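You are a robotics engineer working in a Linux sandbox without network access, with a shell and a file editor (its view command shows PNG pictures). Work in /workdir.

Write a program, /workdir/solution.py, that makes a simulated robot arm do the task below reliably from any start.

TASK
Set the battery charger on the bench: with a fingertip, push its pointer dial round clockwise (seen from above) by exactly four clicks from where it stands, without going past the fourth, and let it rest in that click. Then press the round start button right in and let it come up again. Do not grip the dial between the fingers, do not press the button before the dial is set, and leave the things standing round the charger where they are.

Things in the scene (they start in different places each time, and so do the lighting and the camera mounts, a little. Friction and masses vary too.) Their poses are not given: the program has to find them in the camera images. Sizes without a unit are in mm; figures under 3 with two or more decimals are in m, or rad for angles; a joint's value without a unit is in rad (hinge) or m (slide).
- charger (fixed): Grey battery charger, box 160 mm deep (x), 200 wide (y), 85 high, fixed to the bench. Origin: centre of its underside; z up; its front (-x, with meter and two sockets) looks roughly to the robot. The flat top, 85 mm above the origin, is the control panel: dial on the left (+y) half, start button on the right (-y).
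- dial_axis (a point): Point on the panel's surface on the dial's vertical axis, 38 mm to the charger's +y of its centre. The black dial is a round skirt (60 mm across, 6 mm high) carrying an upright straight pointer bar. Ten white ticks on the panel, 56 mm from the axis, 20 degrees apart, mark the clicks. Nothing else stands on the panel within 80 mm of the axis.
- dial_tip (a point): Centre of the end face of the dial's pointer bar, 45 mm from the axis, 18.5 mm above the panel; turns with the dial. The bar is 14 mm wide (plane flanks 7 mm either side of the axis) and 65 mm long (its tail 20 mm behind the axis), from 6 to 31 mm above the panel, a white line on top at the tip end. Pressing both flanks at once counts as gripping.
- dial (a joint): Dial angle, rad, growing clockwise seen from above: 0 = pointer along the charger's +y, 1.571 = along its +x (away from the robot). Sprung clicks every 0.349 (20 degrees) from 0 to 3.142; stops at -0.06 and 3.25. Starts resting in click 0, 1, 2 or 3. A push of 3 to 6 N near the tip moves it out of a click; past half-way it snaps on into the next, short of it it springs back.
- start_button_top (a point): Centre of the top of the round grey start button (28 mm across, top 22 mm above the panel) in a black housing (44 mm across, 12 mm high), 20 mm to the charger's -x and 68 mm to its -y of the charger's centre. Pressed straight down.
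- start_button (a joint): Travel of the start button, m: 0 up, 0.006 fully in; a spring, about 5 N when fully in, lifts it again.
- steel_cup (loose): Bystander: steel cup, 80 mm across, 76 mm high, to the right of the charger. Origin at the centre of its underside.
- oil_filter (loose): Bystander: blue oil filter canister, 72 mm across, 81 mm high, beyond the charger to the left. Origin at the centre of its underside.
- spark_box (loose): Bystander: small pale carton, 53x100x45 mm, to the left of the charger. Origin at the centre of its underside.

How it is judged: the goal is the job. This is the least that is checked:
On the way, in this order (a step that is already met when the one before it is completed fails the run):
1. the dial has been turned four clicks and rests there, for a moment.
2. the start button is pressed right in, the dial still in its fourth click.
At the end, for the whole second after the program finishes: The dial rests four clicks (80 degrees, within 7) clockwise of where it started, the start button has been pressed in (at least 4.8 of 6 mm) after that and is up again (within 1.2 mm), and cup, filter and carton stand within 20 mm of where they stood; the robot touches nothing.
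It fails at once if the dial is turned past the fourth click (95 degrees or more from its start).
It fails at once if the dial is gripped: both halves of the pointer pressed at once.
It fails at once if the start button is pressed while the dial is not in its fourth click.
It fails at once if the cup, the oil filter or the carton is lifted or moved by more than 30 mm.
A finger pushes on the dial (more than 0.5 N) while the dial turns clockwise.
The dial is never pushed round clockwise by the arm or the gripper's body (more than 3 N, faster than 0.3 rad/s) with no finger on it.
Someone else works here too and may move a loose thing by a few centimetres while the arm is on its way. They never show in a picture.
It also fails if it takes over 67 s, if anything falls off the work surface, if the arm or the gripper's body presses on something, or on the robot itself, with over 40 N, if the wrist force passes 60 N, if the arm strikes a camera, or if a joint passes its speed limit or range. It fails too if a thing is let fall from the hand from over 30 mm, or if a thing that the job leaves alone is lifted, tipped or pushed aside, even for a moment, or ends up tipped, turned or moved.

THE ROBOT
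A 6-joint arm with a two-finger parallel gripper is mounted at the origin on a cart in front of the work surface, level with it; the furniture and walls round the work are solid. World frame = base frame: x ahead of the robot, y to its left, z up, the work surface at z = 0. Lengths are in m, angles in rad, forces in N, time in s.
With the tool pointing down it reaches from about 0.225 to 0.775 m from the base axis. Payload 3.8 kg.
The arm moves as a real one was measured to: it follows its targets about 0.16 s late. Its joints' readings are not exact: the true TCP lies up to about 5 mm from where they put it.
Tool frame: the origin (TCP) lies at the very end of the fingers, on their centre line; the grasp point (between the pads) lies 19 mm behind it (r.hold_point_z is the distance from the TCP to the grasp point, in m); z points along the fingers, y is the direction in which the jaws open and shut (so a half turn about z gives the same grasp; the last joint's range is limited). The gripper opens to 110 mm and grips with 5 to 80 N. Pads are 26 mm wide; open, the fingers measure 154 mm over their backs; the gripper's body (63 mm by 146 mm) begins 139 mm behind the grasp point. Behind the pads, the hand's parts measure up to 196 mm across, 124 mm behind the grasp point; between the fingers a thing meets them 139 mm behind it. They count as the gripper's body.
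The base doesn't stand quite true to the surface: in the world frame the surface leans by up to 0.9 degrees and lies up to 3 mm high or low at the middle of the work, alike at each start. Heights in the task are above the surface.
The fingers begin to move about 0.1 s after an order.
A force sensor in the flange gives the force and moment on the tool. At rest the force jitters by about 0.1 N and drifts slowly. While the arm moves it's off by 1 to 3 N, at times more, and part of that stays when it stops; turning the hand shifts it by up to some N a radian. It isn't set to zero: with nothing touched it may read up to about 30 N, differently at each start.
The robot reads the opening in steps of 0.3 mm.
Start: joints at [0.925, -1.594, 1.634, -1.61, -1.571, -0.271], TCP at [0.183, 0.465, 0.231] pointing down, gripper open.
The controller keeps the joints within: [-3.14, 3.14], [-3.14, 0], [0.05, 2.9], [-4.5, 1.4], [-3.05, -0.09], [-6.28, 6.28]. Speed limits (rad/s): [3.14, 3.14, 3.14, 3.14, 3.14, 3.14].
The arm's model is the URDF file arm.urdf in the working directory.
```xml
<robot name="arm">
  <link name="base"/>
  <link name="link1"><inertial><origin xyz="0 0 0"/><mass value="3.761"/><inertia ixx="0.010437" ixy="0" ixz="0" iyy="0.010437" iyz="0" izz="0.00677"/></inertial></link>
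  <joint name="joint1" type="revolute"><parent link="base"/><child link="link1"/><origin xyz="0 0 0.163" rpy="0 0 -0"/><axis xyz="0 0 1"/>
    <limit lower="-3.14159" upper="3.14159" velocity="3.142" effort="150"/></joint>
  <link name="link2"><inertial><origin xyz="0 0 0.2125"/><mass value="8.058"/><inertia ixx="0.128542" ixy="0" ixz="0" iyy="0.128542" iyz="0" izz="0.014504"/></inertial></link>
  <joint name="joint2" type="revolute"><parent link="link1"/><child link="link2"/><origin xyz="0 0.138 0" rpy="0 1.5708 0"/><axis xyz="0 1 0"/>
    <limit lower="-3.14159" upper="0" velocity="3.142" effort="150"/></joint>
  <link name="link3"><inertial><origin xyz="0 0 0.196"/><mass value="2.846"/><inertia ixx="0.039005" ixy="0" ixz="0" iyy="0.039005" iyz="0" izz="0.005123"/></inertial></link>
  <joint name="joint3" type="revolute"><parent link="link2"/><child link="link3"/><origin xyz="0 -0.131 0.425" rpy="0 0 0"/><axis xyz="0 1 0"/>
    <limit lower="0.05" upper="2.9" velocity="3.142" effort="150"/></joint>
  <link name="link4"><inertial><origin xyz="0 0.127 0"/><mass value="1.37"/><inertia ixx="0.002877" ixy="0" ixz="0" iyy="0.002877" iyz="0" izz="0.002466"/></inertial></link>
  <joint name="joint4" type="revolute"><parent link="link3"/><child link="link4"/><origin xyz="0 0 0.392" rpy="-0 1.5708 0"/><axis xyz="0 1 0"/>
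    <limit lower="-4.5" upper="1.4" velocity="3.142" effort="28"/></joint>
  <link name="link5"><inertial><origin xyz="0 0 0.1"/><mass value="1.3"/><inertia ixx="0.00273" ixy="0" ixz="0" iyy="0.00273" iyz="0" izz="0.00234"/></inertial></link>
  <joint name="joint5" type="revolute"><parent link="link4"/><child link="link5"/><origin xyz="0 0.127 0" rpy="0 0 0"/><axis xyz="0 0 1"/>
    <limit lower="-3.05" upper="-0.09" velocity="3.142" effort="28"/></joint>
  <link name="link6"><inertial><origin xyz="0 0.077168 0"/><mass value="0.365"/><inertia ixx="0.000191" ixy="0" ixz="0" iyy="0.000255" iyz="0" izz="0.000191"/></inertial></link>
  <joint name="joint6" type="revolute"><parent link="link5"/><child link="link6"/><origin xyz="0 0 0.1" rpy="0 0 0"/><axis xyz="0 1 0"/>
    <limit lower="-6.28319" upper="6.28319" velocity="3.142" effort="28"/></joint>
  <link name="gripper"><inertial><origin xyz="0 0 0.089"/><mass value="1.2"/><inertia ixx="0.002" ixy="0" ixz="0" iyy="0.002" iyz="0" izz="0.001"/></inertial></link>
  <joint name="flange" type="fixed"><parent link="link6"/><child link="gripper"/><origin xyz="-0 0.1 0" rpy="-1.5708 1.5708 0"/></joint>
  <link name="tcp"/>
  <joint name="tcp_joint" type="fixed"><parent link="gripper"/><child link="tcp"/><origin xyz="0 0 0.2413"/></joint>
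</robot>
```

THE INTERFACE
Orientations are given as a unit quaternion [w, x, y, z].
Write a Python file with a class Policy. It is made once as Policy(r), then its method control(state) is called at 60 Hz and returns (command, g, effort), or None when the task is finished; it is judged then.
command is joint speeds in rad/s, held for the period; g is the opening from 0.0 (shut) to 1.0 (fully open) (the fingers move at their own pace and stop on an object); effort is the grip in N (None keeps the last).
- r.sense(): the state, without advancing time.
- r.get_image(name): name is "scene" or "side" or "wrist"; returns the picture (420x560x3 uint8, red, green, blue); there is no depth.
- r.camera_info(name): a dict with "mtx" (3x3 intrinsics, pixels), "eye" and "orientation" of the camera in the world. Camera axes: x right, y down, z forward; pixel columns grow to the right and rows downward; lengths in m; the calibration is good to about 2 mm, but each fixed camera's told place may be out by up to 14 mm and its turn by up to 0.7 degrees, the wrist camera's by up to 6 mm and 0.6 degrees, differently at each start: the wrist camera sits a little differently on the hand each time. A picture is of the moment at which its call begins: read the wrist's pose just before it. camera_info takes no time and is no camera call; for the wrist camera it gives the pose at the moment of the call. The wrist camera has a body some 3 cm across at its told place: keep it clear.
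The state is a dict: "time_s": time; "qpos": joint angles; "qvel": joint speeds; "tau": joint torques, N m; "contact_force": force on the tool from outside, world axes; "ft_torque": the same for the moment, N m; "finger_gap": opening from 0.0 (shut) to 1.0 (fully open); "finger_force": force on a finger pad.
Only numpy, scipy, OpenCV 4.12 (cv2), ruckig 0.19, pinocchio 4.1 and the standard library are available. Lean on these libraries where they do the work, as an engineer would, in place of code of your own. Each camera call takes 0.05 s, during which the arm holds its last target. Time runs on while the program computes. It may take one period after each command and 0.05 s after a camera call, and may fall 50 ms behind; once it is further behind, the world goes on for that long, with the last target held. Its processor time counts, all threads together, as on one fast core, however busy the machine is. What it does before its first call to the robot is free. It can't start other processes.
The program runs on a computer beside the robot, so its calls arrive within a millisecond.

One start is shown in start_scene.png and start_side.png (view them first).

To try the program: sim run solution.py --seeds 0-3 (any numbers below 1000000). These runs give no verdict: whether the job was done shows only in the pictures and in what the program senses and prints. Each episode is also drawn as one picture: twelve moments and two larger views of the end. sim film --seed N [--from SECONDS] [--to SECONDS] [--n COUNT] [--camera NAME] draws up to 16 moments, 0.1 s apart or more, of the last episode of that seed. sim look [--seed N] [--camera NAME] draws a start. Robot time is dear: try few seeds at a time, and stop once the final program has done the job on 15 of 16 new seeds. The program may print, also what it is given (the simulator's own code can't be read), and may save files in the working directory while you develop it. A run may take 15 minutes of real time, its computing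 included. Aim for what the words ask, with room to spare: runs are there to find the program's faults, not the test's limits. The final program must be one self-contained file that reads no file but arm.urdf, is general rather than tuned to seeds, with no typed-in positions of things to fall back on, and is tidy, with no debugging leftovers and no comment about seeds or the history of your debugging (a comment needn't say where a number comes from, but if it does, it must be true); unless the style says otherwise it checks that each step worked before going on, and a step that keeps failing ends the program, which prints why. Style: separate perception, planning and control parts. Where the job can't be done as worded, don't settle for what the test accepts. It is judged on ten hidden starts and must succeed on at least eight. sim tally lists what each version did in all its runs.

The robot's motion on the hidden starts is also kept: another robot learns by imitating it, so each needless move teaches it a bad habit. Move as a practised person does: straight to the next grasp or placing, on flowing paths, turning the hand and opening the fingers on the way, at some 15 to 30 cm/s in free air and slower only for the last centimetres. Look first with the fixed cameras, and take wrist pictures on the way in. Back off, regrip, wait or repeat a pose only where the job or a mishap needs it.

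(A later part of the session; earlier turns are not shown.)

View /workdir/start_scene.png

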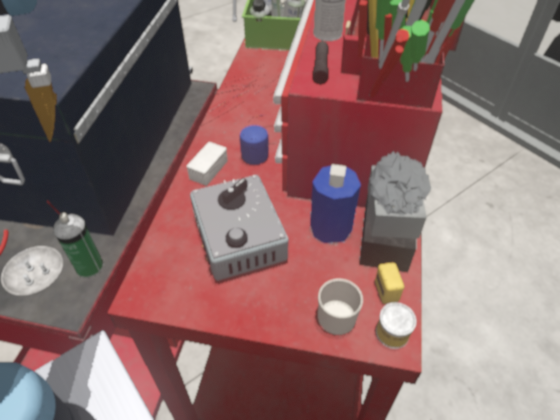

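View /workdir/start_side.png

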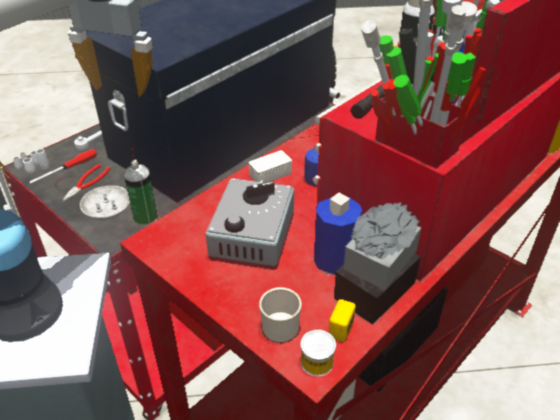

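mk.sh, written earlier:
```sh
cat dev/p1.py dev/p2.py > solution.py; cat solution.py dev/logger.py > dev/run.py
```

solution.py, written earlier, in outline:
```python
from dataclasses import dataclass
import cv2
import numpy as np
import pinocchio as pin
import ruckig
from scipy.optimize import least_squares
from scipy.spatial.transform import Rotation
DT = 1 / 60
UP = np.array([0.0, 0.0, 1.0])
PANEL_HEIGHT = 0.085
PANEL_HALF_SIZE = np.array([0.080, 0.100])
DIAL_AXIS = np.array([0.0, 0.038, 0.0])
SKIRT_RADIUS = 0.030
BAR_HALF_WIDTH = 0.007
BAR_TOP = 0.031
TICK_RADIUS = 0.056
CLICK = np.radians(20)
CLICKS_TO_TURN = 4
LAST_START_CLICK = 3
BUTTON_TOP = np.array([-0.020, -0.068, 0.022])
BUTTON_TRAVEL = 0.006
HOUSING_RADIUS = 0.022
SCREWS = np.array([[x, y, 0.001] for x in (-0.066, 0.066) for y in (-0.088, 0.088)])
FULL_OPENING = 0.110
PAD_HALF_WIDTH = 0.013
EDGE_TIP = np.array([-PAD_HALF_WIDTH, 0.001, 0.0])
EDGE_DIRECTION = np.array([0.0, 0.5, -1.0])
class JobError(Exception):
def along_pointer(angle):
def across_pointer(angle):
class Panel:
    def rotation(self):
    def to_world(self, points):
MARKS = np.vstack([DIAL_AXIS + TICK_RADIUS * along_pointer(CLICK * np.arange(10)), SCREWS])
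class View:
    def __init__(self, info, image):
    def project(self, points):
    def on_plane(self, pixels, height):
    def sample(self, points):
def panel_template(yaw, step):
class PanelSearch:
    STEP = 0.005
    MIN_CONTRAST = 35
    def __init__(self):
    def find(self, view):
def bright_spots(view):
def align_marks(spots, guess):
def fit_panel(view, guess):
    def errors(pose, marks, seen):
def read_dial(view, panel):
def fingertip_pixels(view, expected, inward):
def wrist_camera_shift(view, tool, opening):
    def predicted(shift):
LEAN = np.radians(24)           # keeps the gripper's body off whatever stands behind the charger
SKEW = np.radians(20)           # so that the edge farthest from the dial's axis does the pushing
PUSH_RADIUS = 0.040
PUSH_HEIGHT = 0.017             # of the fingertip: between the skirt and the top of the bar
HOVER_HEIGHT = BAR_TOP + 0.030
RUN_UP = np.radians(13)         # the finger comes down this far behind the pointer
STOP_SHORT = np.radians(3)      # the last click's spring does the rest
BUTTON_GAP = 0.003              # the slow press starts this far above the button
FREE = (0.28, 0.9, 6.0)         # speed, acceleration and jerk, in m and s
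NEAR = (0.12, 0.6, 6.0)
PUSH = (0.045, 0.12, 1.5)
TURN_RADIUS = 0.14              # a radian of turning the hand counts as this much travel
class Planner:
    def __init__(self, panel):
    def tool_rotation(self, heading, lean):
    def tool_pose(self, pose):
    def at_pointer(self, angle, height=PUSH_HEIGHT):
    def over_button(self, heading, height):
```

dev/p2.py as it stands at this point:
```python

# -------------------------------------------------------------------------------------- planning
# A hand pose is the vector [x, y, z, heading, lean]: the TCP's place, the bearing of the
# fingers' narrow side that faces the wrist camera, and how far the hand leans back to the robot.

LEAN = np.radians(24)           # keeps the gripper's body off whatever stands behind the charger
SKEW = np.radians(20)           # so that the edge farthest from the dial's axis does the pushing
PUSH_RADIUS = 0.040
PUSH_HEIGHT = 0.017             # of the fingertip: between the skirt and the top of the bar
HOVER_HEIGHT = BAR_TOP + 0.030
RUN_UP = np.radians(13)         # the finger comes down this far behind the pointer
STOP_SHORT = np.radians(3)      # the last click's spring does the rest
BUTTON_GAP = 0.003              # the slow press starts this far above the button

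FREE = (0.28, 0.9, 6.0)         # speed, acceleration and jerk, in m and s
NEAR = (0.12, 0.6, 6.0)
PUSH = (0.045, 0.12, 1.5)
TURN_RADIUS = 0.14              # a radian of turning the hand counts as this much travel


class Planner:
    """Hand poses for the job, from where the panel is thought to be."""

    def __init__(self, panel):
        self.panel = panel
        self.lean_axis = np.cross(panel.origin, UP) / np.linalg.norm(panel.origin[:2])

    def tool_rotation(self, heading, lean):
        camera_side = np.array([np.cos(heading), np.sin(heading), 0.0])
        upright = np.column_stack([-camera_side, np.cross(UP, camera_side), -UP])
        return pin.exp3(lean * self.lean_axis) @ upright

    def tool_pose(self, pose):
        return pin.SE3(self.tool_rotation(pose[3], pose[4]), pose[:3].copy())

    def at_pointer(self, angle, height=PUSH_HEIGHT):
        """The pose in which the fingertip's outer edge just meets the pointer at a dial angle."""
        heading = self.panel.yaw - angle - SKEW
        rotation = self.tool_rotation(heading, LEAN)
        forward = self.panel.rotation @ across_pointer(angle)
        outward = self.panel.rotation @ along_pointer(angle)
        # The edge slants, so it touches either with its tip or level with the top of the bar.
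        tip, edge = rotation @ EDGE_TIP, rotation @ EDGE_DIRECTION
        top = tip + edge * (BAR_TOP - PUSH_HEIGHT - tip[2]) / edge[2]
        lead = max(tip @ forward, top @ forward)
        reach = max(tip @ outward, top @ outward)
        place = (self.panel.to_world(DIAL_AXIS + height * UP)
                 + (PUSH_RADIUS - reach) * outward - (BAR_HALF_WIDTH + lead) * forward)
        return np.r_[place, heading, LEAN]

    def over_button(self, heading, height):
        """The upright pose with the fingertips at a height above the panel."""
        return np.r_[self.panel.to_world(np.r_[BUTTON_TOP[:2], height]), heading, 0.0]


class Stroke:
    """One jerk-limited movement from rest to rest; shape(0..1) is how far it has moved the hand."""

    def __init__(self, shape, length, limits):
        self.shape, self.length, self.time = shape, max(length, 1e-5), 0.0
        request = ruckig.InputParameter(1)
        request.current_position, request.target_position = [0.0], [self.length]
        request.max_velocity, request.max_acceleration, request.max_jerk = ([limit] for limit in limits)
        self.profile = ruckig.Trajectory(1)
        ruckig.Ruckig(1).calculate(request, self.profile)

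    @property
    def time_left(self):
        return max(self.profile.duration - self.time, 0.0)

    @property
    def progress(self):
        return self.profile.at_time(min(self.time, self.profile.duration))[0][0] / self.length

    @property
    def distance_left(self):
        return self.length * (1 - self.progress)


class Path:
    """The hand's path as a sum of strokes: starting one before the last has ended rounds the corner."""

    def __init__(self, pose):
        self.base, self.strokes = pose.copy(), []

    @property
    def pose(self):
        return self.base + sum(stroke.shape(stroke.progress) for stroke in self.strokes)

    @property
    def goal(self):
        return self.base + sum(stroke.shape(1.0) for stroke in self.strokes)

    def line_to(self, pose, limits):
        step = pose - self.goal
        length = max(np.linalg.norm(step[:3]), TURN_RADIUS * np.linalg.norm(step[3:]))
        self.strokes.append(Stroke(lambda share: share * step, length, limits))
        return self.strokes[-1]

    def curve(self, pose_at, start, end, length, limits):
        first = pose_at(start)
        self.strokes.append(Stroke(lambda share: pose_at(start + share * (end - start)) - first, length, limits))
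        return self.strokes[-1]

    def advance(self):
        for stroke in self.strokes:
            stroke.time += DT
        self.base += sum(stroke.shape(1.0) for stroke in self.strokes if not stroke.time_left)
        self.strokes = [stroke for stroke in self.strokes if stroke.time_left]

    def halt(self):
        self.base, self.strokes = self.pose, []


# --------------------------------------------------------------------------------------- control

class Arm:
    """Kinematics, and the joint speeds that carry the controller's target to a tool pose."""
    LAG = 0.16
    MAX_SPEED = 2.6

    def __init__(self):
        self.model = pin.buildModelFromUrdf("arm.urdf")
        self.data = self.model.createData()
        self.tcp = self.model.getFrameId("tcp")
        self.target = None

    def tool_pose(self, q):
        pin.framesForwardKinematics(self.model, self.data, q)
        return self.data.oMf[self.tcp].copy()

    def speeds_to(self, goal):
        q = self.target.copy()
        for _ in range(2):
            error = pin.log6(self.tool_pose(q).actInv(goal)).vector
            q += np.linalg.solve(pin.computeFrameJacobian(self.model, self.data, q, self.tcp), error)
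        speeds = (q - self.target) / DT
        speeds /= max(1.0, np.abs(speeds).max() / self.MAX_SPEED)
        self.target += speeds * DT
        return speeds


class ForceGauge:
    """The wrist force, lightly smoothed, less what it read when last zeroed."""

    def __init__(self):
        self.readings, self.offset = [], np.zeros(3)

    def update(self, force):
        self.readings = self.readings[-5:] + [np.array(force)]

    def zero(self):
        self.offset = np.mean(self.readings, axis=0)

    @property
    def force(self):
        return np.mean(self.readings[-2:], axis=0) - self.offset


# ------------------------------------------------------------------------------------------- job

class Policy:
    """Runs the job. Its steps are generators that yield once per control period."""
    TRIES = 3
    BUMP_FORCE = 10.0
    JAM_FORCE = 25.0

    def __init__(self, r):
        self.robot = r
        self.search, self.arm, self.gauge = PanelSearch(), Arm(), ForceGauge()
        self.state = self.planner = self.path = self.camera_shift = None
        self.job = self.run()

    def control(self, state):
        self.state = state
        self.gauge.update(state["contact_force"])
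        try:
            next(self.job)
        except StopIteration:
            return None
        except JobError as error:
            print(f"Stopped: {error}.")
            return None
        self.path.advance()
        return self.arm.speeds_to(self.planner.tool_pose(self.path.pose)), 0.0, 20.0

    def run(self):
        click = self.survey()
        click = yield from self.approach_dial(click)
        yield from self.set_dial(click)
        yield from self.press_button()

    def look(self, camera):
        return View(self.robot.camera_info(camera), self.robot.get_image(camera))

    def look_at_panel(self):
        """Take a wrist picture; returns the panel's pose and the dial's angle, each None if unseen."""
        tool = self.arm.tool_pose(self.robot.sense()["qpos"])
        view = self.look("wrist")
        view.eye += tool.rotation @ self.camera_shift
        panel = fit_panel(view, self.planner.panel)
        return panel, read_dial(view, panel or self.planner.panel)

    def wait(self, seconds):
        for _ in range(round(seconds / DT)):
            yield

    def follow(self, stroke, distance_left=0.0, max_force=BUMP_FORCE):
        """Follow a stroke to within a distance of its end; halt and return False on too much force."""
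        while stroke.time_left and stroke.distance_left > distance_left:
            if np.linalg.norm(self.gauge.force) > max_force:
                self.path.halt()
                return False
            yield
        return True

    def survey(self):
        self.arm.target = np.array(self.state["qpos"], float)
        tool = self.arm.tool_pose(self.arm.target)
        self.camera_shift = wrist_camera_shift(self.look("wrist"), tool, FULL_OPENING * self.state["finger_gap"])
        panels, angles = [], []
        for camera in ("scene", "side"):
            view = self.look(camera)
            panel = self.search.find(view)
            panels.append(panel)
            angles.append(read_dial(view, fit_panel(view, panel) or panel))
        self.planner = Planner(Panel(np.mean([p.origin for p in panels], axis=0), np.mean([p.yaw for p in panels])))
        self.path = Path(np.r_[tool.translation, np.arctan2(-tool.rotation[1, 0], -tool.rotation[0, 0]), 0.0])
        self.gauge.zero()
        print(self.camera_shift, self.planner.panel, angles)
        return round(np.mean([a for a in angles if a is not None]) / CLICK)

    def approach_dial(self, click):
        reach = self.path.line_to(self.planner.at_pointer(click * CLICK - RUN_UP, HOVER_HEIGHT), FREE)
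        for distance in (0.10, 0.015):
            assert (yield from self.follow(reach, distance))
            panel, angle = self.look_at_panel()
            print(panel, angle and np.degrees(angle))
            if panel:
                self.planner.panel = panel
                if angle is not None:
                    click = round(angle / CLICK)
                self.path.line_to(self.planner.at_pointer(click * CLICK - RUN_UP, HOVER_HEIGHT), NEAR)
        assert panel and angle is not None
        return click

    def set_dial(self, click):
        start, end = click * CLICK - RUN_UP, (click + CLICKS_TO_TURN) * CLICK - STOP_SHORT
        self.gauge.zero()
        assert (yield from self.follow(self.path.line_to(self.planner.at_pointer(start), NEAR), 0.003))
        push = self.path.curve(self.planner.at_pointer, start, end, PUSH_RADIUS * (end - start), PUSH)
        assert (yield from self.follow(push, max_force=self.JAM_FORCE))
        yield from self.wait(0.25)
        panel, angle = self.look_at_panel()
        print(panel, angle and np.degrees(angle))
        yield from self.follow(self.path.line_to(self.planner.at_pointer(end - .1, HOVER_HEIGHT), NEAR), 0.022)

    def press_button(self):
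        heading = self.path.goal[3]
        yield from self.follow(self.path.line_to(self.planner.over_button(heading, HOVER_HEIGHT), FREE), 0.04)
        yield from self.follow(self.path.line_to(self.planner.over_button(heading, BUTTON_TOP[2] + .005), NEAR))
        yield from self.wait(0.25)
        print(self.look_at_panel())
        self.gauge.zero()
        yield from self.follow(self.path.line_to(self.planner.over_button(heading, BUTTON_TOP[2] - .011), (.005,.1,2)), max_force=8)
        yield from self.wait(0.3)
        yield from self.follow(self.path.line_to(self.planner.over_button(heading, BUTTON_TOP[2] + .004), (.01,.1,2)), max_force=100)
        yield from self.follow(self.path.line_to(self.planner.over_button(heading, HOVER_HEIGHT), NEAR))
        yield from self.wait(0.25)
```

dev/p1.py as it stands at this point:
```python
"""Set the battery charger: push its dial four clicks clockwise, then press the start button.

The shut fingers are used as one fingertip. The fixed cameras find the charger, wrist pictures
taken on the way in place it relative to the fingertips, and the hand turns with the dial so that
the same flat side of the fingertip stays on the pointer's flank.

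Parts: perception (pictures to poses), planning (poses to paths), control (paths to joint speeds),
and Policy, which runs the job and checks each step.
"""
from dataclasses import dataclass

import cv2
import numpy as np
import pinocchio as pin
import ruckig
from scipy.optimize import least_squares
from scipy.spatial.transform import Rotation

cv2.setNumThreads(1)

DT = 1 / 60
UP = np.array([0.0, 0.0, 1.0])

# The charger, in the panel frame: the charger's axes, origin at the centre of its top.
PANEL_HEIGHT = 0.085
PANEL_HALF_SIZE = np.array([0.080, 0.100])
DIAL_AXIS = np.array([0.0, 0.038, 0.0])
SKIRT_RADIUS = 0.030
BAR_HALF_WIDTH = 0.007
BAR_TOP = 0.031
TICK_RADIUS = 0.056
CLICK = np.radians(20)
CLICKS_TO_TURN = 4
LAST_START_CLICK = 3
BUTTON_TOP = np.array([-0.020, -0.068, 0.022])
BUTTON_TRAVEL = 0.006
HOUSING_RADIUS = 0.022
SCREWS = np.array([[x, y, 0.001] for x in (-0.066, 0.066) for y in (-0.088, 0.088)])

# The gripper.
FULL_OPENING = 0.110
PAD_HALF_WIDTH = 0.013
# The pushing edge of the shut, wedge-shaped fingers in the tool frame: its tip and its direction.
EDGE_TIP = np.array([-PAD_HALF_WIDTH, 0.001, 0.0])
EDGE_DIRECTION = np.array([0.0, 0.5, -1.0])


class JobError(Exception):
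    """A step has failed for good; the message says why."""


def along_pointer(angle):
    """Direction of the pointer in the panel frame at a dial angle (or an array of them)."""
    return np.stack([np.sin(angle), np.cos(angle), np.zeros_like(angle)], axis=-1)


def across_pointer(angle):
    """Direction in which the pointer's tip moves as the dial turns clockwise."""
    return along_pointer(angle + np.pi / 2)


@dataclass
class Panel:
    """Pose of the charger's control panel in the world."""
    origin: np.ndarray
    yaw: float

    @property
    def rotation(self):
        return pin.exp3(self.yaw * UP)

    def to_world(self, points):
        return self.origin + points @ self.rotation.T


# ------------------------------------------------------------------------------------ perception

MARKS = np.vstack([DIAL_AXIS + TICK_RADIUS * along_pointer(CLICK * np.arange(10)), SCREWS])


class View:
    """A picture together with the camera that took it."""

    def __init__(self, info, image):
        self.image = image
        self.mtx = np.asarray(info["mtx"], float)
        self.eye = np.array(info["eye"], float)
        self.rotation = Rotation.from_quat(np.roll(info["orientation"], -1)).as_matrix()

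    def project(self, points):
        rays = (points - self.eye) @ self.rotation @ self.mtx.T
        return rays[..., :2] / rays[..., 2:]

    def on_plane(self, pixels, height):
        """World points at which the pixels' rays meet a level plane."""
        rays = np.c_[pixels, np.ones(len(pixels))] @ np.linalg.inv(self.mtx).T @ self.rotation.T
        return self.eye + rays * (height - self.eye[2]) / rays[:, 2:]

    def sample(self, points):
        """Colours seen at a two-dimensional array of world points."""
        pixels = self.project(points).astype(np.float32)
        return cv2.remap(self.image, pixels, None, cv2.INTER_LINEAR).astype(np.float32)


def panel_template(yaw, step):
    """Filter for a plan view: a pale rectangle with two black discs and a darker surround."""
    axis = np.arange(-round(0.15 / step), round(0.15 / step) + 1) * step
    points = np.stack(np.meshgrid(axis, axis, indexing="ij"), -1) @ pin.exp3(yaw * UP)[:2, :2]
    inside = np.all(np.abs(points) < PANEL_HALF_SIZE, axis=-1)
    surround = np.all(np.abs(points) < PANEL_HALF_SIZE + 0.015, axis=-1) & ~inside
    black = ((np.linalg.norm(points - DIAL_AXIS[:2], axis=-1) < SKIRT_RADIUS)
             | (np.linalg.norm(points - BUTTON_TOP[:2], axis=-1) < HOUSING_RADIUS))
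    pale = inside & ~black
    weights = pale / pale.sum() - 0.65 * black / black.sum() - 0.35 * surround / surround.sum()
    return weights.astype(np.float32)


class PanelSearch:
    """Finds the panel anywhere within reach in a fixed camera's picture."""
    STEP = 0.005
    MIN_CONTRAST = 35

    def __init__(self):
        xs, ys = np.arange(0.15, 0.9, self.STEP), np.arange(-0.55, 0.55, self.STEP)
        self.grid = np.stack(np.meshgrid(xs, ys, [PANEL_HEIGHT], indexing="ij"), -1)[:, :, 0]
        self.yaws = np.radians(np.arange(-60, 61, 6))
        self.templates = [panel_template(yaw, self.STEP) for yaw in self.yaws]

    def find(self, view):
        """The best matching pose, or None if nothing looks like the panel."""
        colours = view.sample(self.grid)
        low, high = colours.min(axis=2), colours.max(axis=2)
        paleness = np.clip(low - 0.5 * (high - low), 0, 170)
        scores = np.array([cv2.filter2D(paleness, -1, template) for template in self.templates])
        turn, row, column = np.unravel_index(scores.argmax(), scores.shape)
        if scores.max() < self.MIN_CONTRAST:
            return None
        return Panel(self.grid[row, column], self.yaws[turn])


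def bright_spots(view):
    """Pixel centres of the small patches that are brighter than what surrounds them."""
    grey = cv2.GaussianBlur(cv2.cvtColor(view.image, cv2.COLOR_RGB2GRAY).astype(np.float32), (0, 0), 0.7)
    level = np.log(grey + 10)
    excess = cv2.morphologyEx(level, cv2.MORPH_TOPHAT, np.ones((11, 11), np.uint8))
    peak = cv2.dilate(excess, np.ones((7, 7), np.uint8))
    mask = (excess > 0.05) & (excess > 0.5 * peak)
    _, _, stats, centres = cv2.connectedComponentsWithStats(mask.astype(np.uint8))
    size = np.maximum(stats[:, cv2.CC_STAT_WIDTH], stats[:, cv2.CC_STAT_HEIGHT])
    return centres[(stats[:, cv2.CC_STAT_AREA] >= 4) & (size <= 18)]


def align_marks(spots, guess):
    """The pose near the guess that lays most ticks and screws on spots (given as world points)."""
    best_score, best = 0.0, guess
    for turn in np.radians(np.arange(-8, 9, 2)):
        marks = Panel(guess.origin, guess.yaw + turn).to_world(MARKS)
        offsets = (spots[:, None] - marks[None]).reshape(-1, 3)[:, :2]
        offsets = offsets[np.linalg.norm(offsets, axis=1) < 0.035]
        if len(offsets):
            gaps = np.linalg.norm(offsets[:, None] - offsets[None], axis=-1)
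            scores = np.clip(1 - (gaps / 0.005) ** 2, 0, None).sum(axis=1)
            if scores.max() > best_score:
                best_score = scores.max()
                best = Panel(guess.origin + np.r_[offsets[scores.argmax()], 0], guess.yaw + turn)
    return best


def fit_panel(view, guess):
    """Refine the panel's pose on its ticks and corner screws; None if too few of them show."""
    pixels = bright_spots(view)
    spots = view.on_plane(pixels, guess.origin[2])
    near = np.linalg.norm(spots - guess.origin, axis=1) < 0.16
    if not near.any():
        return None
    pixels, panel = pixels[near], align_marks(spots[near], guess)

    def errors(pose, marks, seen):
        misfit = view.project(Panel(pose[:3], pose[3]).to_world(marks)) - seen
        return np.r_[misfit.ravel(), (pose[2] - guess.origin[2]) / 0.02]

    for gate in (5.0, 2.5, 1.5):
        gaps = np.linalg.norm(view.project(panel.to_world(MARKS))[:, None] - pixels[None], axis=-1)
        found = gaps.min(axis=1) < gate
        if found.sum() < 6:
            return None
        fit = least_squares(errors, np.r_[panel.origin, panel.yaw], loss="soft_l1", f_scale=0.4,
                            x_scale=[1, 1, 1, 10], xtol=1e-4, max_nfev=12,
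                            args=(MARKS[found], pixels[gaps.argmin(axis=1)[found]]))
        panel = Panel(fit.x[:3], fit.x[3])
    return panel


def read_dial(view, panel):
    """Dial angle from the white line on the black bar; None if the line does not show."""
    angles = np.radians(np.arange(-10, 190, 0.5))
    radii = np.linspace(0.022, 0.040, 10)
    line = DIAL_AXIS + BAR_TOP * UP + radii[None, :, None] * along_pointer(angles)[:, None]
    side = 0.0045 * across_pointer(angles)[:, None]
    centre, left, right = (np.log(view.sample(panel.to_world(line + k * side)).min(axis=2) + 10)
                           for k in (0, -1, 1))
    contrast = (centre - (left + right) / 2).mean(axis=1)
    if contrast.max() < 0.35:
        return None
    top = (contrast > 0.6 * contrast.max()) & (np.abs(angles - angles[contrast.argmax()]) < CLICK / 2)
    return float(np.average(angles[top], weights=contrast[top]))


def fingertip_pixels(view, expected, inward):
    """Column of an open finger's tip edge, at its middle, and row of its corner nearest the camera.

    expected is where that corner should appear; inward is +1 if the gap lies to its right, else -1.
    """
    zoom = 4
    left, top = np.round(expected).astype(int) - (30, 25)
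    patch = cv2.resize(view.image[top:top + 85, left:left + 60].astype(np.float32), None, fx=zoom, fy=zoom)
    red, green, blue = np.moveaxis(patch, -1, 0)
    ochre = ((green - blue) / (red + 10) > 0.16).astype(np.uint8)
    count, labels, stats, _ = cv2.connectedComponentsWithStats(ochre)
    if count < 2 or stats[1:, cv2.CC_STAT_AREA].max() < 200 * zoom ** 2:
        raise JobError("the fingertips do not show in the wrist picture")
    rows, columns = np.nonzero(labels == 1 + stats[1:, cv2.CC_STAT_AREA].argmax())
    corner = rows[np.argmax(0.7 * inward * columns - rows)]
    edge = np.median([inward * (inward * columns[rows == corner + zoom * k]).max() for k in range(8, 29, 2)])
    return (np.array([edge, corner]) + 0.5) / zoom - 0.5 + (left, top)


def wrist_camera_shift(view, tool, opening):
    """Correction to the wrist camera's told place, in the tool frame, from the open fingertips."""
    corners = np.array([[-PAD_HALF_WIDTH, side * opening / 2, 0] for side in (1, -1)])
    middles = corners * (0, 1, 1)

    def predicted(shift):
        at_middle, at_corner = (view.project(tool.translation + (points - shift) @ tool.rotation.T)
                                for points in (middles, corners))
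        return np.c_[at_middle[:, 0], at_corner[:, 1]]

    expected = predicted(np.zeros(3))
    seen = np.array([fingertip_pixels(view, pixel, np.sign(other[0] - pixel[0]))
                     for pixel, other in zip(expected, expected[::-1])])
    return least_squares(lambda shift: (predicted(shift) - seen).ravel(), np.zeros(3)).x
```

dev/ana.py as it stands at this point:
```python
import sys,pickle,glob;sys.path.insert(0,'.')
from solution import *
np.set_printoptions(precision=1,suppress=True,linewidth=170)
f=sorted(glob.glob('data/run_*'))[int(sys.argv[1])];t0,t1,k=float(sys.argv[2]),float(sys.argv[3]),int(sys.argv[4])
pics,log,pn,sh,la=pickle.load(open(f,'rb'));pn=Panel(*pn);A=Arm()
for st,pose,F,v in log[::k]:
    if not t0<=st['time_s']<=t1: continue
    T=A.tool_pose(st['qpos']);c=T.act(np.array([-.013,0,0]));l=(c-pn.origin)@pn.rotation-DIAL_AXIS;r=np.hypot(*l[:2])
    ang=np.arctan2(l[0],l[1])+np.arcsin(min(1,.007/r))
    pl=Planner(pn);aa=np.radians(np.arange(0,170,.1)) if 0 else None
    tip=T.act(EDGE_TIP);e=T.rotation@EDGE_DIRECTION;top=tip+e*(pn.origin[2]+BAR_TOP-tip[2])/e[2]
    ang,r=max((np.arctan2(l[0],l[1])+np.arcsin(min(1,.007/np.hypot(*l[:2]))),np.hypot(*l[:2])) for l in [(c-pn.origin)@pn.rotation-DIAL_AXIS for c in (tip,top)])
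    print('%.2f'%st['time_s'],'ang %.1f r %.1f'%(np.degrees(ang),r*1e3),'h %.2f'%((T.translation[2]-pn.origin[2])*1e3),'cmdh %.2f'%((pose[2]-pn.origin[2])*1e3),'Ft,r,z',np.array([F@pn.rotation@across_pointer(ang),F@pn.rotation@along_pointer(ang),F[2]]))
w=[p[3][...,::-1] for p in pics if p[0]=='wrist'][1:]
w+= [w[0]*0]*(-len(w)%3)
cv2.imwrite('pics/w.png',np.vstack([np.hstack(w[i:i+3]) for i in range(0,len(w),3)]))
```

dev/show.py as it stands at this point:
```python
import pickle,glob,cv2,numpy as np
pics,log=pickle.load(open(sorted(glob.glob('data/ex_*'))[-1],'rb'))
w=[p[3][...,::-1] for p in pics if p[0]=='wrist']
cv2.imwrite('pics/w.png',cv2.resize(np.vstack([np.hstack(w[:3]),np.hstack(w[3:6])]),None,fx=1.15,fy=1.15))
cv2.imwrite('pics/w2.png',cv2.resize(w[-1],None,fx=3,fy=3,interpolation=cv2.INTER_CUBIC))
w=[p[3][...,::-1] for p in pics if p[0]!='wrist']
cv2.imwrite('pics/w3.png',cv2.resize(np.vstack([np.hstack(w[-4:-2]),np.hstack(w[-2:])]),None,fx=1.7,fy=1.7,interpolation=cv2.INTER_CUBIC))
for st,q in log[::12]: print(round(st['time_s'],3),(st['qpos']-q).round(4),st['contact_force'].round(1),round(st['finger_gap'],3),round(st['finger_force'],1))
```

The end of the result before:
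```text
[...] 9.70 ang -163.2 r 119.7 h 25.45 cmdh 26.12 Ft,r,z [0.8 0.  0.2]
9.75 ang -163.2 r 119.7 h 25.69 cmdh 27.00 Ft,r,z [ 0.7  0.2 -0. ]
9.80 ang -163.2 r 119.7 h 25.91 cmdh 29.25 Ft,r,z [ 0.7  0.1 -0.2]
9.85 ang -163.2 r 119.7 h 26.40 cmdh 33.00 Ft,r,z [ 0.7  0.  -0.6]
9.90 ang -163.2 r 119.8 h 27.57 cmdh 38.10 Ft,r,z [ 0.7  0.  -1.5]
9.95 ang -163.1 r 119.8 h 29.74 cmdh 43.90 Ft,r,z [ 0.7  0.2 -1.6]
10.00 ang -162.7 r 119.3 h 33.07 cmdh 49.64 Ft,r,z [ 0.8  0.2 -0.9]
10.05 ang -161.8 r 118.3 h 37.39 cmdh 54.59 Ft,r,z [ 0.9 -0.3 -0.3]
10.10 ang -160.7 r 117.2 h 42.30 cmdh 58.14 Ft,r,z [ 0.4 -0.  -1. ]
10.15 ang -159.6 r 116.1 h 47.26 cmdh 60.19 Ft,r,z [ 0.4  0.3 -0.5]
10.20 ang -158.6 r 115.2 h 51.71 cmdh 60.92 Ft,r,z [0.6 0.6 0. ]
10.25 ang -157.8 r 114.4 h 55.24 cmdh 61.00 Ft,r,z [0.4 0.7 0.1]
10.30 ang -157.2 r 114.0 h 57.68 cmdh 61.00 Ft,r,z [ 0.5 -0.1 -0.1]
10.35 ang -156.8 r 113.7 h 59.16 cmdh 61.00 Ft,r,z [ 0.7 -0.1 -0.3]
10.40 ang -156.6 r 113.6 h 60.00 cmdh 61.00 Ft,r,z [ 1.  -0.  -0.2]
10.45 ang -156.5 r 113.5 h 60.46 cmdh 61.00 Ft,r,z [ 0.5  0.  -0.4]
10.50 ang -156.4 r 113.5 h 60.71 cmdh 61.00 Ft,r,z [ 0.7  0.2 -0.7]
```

```bash
cd /workdir; python3 - <<'E'
s=open('dev/p2.py').read()
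s=s[:s.index('class Policy:')]+'''class Policy:
    """Runs the job. Its steps are generators that yield once per control period."""
    TRIES = 3
    LOOK_DISTANCES = (0.10, 0.015)      # wrist pictures are taken with this much of the reach left
    DIAL_TOLERANCE = np.radians(5)
    BUMP_FORCE = 12.0                   # where nothing should be touched
    JAM_FORCE = 35.0                    # while pushing the dial
    BOTTOMED_FORCE = 8.5                # more than the button's spring can give
    SPRING_FORCE = 0.8                  # less than it gives anywhere along its travel

    def __init__(self, r):
        self.robot = r
        self.search, self.arm, self.gauge = PanelSearch(), Arm(), ForceGauge()
        self.state = self.planner = self.path = self.camera_shift = None
        self.job = self.run()

    def control(self, state):
        self.state = state
        self.gauge.update(state["contact_force"])
        try:
            next(self.job)
        except StopIteration:
            return None
        except JobError as error:
            print(f"Stopped: {error}.")
            return None
        self.path.advance()
        return self.arm.speeds_to(self.planner.tool_pose(self.path.pose)), 0.0, 20.0

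    def run(self):
        click = self.survey()
        click = yield from self.approach_dial(click)
        if not 0 <= click <= LAST_START_CLICK:
            raise JobError(f"the dial reads click {click}, in which it cannot start")
        yield from self.set_dial(click)
        yield from self.press_button()
        print(f"Done: dial turned from click {click} to {click + CLICKS_TO_TURN}, start button pressed.")

    # Sensing and waiting.

    def look(self, camera):
        return View(self.robot.camera_info(camera), self.robot.get_image(camera))

    def look_from_wrist(self):
        tool = self.arm.tool_pose(self.robot.sense()["qpos"])
        view = self.look("wrist")
        view.eye += tool.rotation @ self.camera_shift
        return view

    def dial_angle(self):
        """The dial's angle from the first camera that shows it, or None."""
        for camera in ("wrist", "side", "scene"):
            view = self.look_from_wrist() if camera == "wrist" else self.look(camera)
            angle = read_dial(view, fit_panel(view, self.planner.panel) or self.planner.panel)
            if angle is not None:
                return angle
        return None

    def tip_height(self):
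        """Height of the fingertips above the panel."""
        return self.arm.tool_pose(self.state["qpos"]).translation[2] - self.planner.panel.origin[2]

    def settle(self):
        """Give the arm time to catch up with its target."""
        for _ in range(round(Arm.LAG / DT)):
            yield

    def follow(self, stroke, distance_left=0.0, max_force=np.inf):
        """Follow a stroke to within a distance of its end; halt and return False on too much force."""
        while stroke.time_left and stroke.distance_left > distance_left:
            if np.linalg.norm(self.gauge.force) > max_force:
                self.path.halt()
                return False
            yield
        return True

    def travel(self, stroke, distance_left=0.0):
        """Follow a stroke through free air."""
        if not (yield from self.follow(stroke, distance_left, self.BUMP_FORCE)):
            raise JobError("the hand met something in free air")

    # The steps.

    def survey(self):
        """Find the charger with the fixed cameras; returns a first guess at the dial's click."""
        self.arm.target = np.array(self.state["qpos"], float)
        tool = self.arm.tool_pose(self.arm.target)
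        self.camera_shift = wrist_camera_shift(self.look("wrist"), tool, FULL_OPENING * self.state["finger_gap"])
        panels, angles = [], []
        for camera in ("scene", "side"):
            view = self.look(camera)
            panel = self.search.find(view)
            fitted = panel and fit_panel(view, panel)
            if panel:
                panels.append((fitted is not None, panel))
                angles.append(read_dial(view, fitted or panel))
        if not panels:
            raise JobError("neither fixed camera shows the charger")
        panels = [panel for confirmed, panel in panels if confirmed] or [panel for _, panel in panels]
        self.planner = Planner(Panel(np.mean([panel.origin for panel in panels], axis=0),
                                     np.mean([panel.yaw for panel in panels])))
        self.path = Path(np.r_[tool.translation, np.arctan2(-tool.rotation[1, 0], -tool.rotation[0, 0]), 0.0])
        self.gauge.zero()
        clicks = [angle / CLICK for angle in angles if angle is not None] or [LAST_START_CLICK / 2]
        return int(np.clip(round(np.mean(clicks)), 0, LAST_START_CLICK))

    def approach_dial(self, click):
        """Reach to above the pointer, steering by wrist pictures; returns the click they show."""
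        reach = self.path.line_to(self.planner.behind_pointer(click, HOVER_HEIGHT), FREE)
        seen = False
        for distance_left in self.LOOK_DISTANCES + (0.0,) * self.TRIES:
            yield from self.travel(reach, distance_left)
            if not distance_left:
                yield from self.settle()
            view = self.look_from_wrist()
            panel = fit_panel(view, self.planner.panel)
            angle = panel and read_dial(view, panel)
            if angle is not None and abs(angle - round(angle / CLICK) * CLICK) < self.DIAL_TOLERANCE:
                self.planner.panel, click, seen = panel, round(angle / CLICK), True
                correction = self.path.line_to(self.planner.behind_pointer(click, HOVER_HEIGHT), NEAR)
            if seen and distance_left <= self.LOOK_DISTANCES[-1]:
                yield from self.travel(correction, 0.008)
                return click
        raise JobError("the wrist camera cannot make out the dial")

    def set_dial(self, click):
        """Push the pointer into the fourth click from this one, and lift the finger clear."""
        goal = (click + CLICKS_TO_TURN) * CLICK
        for _ in range(self.TRIES):
            angle = yield from self.push_pointer(click, goal)
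            yield from self.follow(self.path.line_to(self.planner.lifted(self.path.goal), NEAR), 0.022)
            if angle is None:
                yield from self.settle()
                angle = self.dial_angle()
            if angle is None:
                raise JobError("no camera shows where the dial stands")
            if abs(angle - goal) < self.DIAL_TOLERANCE:
                return
            if angle > goal:
                raise JobError("the dial has gone past the fourth click")
            yield from self.settle()
            self.gauge.zero()
            click = yield from self.approach_dial(round(angle / CLICK))
            if click * CLICK > goal - CLICK / 2:
                return
        raise JobError("the dial keeps stopping short of the fourth click")

    def push_pointer(self, click, goal):
        """Come down behind the pointer and push it round; returns the dial's angle then, if seen."""
        self.gauge.zero()
        descent = self.path.line_to(self.planner.behind_pointer(click, PUSH_HEIGHT), NEAR)
        if not (yield from self.follow(descent, 0.003, self.BUMP_FORCE)):
            return click * CLICK
        start, end = click * CLICK - RUN_UP, goal - STOP_SHORT
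        for _ in range(2):
            push = self.path.curve(self.planner.at_pointer, start, end, PUSH_RADIUS * (end - start), PUSH)
            completed = yield from self.follow(push, max_force=self.JAM_FORCE)
            yield from self.settle()
            angle = self.dial_angle()
            if not completed or angle is None or not self.DIAL_TOLERANCE < goal - angle < 0.75 * CLICK:
                break
            # The finger is holding the pointer between the last two clicks: push on.
            start, end = end, end + goal - STOP_SHORT - angle
        return angle

    def press_button(self):
        """Press the button down to its stop, then rise and feel that it follows the finger up."""
        heading, bottom = self.path.goal[3], BUTTON_TOP[2] - BUTTON_TRAVEL

        def move_to(height, limits):
            return self.path.line_to(self.planner.over_button(heading, height), limits)

        self.gauge.zero()
        yield from self.travel(move_to(HOVER_HEIGHT, FREE), 0.04)
        descent = move_to(BUTTON_TOP[2], NEAR)
        yield from self.travel(descent, 0.002)
        self.gauge.zero()
        yield from self.follow(descent, 0.0005, self.BOTTOMED_FORCE)
        pressed = False
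        for _ in range(self.TRIES):
            press = move_to(bottom - BUTTON_OVERREACH, PRESS)
            yield from self.follow(press, max_force=self.BOTTOMED_FORCE)
            yield from self.settle()
            pressed = np.linalg.norm(self.gauge.force) > self.BOTTOMED_FORCE
            if pressed:
                break
        stop = self.tip_height()

        spring = []
        move_to(stop + BUTTON_TRAVEL, RELEASE)
        while self.tip_height() < stop + 0.6 * BUTTON_TRAVEL:
            spring.append(self.gauge.force[2])
            yield
        yield from self.follow(move_to(HOVER_HEIGHT, NEAR))
        if not pressed or abs(stop - bottom) > BUTTON_OVERREACH:
            raise JobError("the button's stop was not felt where it should be")
        if np.mean(spring[-3:]) < self.SPRING_FORCE:
            raise JobError("the button was not felt to come up again")
'''
s=s.replace("BUTTON_GAP = 0.003              # the slow press starts this far above the button","BACK_OFF = 0.004                # from the pointer, while the finger rises\nBUTTON_OVERREACH = 0.005        # how far below its expected place the button's stop is felt for")
s=s.replace("STOP_SHORT = np.radians(3) ","STOP_SHORT = np.radians(2) ")
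s=s.replace("PUSH = (0.045, 0.12, 1.5)\n","PUSH = (0.045, 0.12, 1.5)\nPRESS = (0.009, 0.2, 4.0)\nRELEASE = (0.025, 0.3, 6.0)\n")
s=s.replace("    def over_button",'''    def behind_pointer(self, click, height):
        """The pose from which the push out of a click starts, at a height above the panel."""
        return self.at_pointer(click * CLICK - RUN_UP, height)

    def lifted(self, pose):
        """From a pose at the pointer: a little back from it and up to the hovering height."""
        bearing = pose[3] + SKEW
        place = pose[:2] - BACK_OFF * np.array([np.cos(bearing), np.sin(bearing)])
        return np.r_[place, self.panel.origin[2] + HOVER_HEIGHT, pose[3:]]

    def over_button''')
s=s.replace("    LAG = 0.16\n","    LAG = 0.22                  # until it has all but reached a target that has come to rest\n")
open('dev/p2.py','w').write(s)
s=open('dev/p1.py').read()
s=s.replace("side * opening / 2, 0] for","side * opening / 2, -SEEN_TIP_INSET] for")
s=s.replace("# The pushing edge","SEEN_TIP_INSET = 0.0025         # the fingertips' outline in the wrist picture lies this far behind the TCP\n# The pushing edge")
open('dev/p1.py','w').write(s)
E
cat > dev/sum.py <<'E'
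import sys,pickle,glob;sys.path.insert(0,'.')
from solution import *
np.set_printoptions(precision=1,suppress=True,linewidth=190)
A=Arm();ims=[]
for f in sorted(glob.glob('data/run_*'))[-int(sys.argv[1]):]:
    pics,log,pn,sh,la=pickle.load(open(f,'rb'));pn=Panel(*pn)
    out=[]
    for n,st,ci,im in pics[3:]:
        v=View(ci,im)
        if n=='wrist': v.eye+=A.tool_pose(st['qpos']).rotation@sh
        p=fit_panel(v,pn);a=read_dial(v,p or pn)
        out.append('%s %s %s'%(n[0],None if p is None else (p.origin-pn.origin)*1e3,None if a is None else round(np.degrees(a),1)))
    ims.append([p[3][...,::-1] for p in pics[4:6]])
    R=[]
    for st,pose,F,v in log:
        T=A.tool_pose(st['qpos']);tip=T.act(EDGE_TIP);e=T.rotation@EDGE_DIRECTION;top=tip+e*(pn.origin[2]+BAR_TOP-tip[2])/e[2]
        ang,r=max((np.arctan2(l[0],l[1])+np.arcsin(min(1,.007/np.hypot(*l[:2]))),np.hypot(*l[:2])) for l in [(c-pn.origin)@pn.rotation-DIAL_AXIS for c in (tip,top)])
        R.append([st['time_s'],np.degrees(ang),(T.translation[2]-pn.origin[2])*1e3,F@pn.rotation@across_pointer(ang),F[2],pose[4],np.linalg.norm(F)])
    R=np.array(R);D=R[(R[:,2]<22)&(R[:,5]>.3)];B=R[(R[:,2]<30)&(R[:,5]<.1)]
    on=D[np.argmax(D[:,3]<-3.5),1];last=D[np.nonzero(D[:,3]<np.median(D[-8:,3])-3)[0][-1],1]
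    k=B[:,2].argmin();up=B[k:];up=up[up[:,2]<B[k,2]+3.6]
    print(f[-10:-4],'sh',sh*1e3,'pos',pn.origin*1e3,'yaw %.0f'%np.degrees(pn.yaw),'| on %.1f snap %.1f end %.1f Fmax %.0f | stop %.1f F %.0f spring %.1f T %.1f'%(on,last,D[:,1].max(),D[:,6].max(),B[k,2],B[:,6].max(),up[-3:,4].mean(),R[-1,0]));print('      ',' | '.join(out))
w=[cv2.resize(i,None,fx=.8,fy=.8) for p in ims for i in p][:16];w+=[w[0]*0]*(-len(w)%4)
cv2.imwrite('pics/w.png',np.vstack([np.hstack(w[i:i+4]) for i in range(0,len(w),4)]))
E
sh dev/mk.sh; sim run dev/run.py --seeds 0,3,4,5 || sim run dev/run.py --seeds 3-6; python3 dev/sum.py 4
```

View /workdir/pics/w.png

```text
seed 0: ran (2.75 s)
  peaks (forces smoothed over 0.04 s; joint_speed as a share of its limit): {'wrist_N': 1.55, 'joint_speed': 0.35}
  printed:
    Stopped: the hand met something in free air.
    data/run_1799215745961284198.pkl shift [-4.4  0.6  0.6] [0.5015 0.2164 0.083 ] -0.092
seed 3: ran (9.93 s)
  peaks (forces smoothed over 0.04 s; joint_speed as a share of its limit): {'wrist_N': 20.49, 'joint_speed': 0.36}
  printed:
    Done: dial turned from click 1 to 5, start button pressed.
    data/run_1799215759403731075.pkl shift [-1.1 -0.7  1.2] [0.5125 0.1377 0.085 ] 0.337
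seed 4: ran (9.58 s)
  peaks (forces smoothed over 0.04 s; joint_speed as a share of its limit): {'wrist_N': 20.26, 'joint_speed': 0.37}
  printed:
    Done: dial turned from click 2 to 6, start button pressed.
    data/run_1799215761514984816.pkl shift [ 0.2 -0.5 -3.9] [0.529  0.1654 0.0819] -0.282
seed 5: ran (9.67 s)
  peaks (forces smoothed over 0.04 s; joint_speed as a share of its limit): {'wrist_N': 21.24, 'joint_speed': 0.38}
  printed:
    Done: dial turned from click 3 to 7, start button pressed.
    data/run_1799215761443474119.pkl shift [ 3.5  1.2 -1.5] [0.5117 0.1069 0.0821] -0.159
seed 0 drawn, picture: /workdir/pics/film_15_0.png
seed 3 drawn, picture: /workdir/pics/film_15_3.png
seed 4 drawn, picture: /workdir/pics/film_15_4.png
seed 5 drawn, picture: /workdir/pics/film_15_5.png
4 run
Traceback (most recent call last):
  File "/workdir/dev/sum.py", line 20, in <module>
    on=D[np.argmax(D[:,3]<-3.5),1];last=D[np.nonzero(D[:,3]<np.median(D[-8:,3])-3)[0][-1],1]
         ~~~~~~~~~^^^^^^^^^^^^^
ValueError: attempt to get argmax of an empty sequence
```

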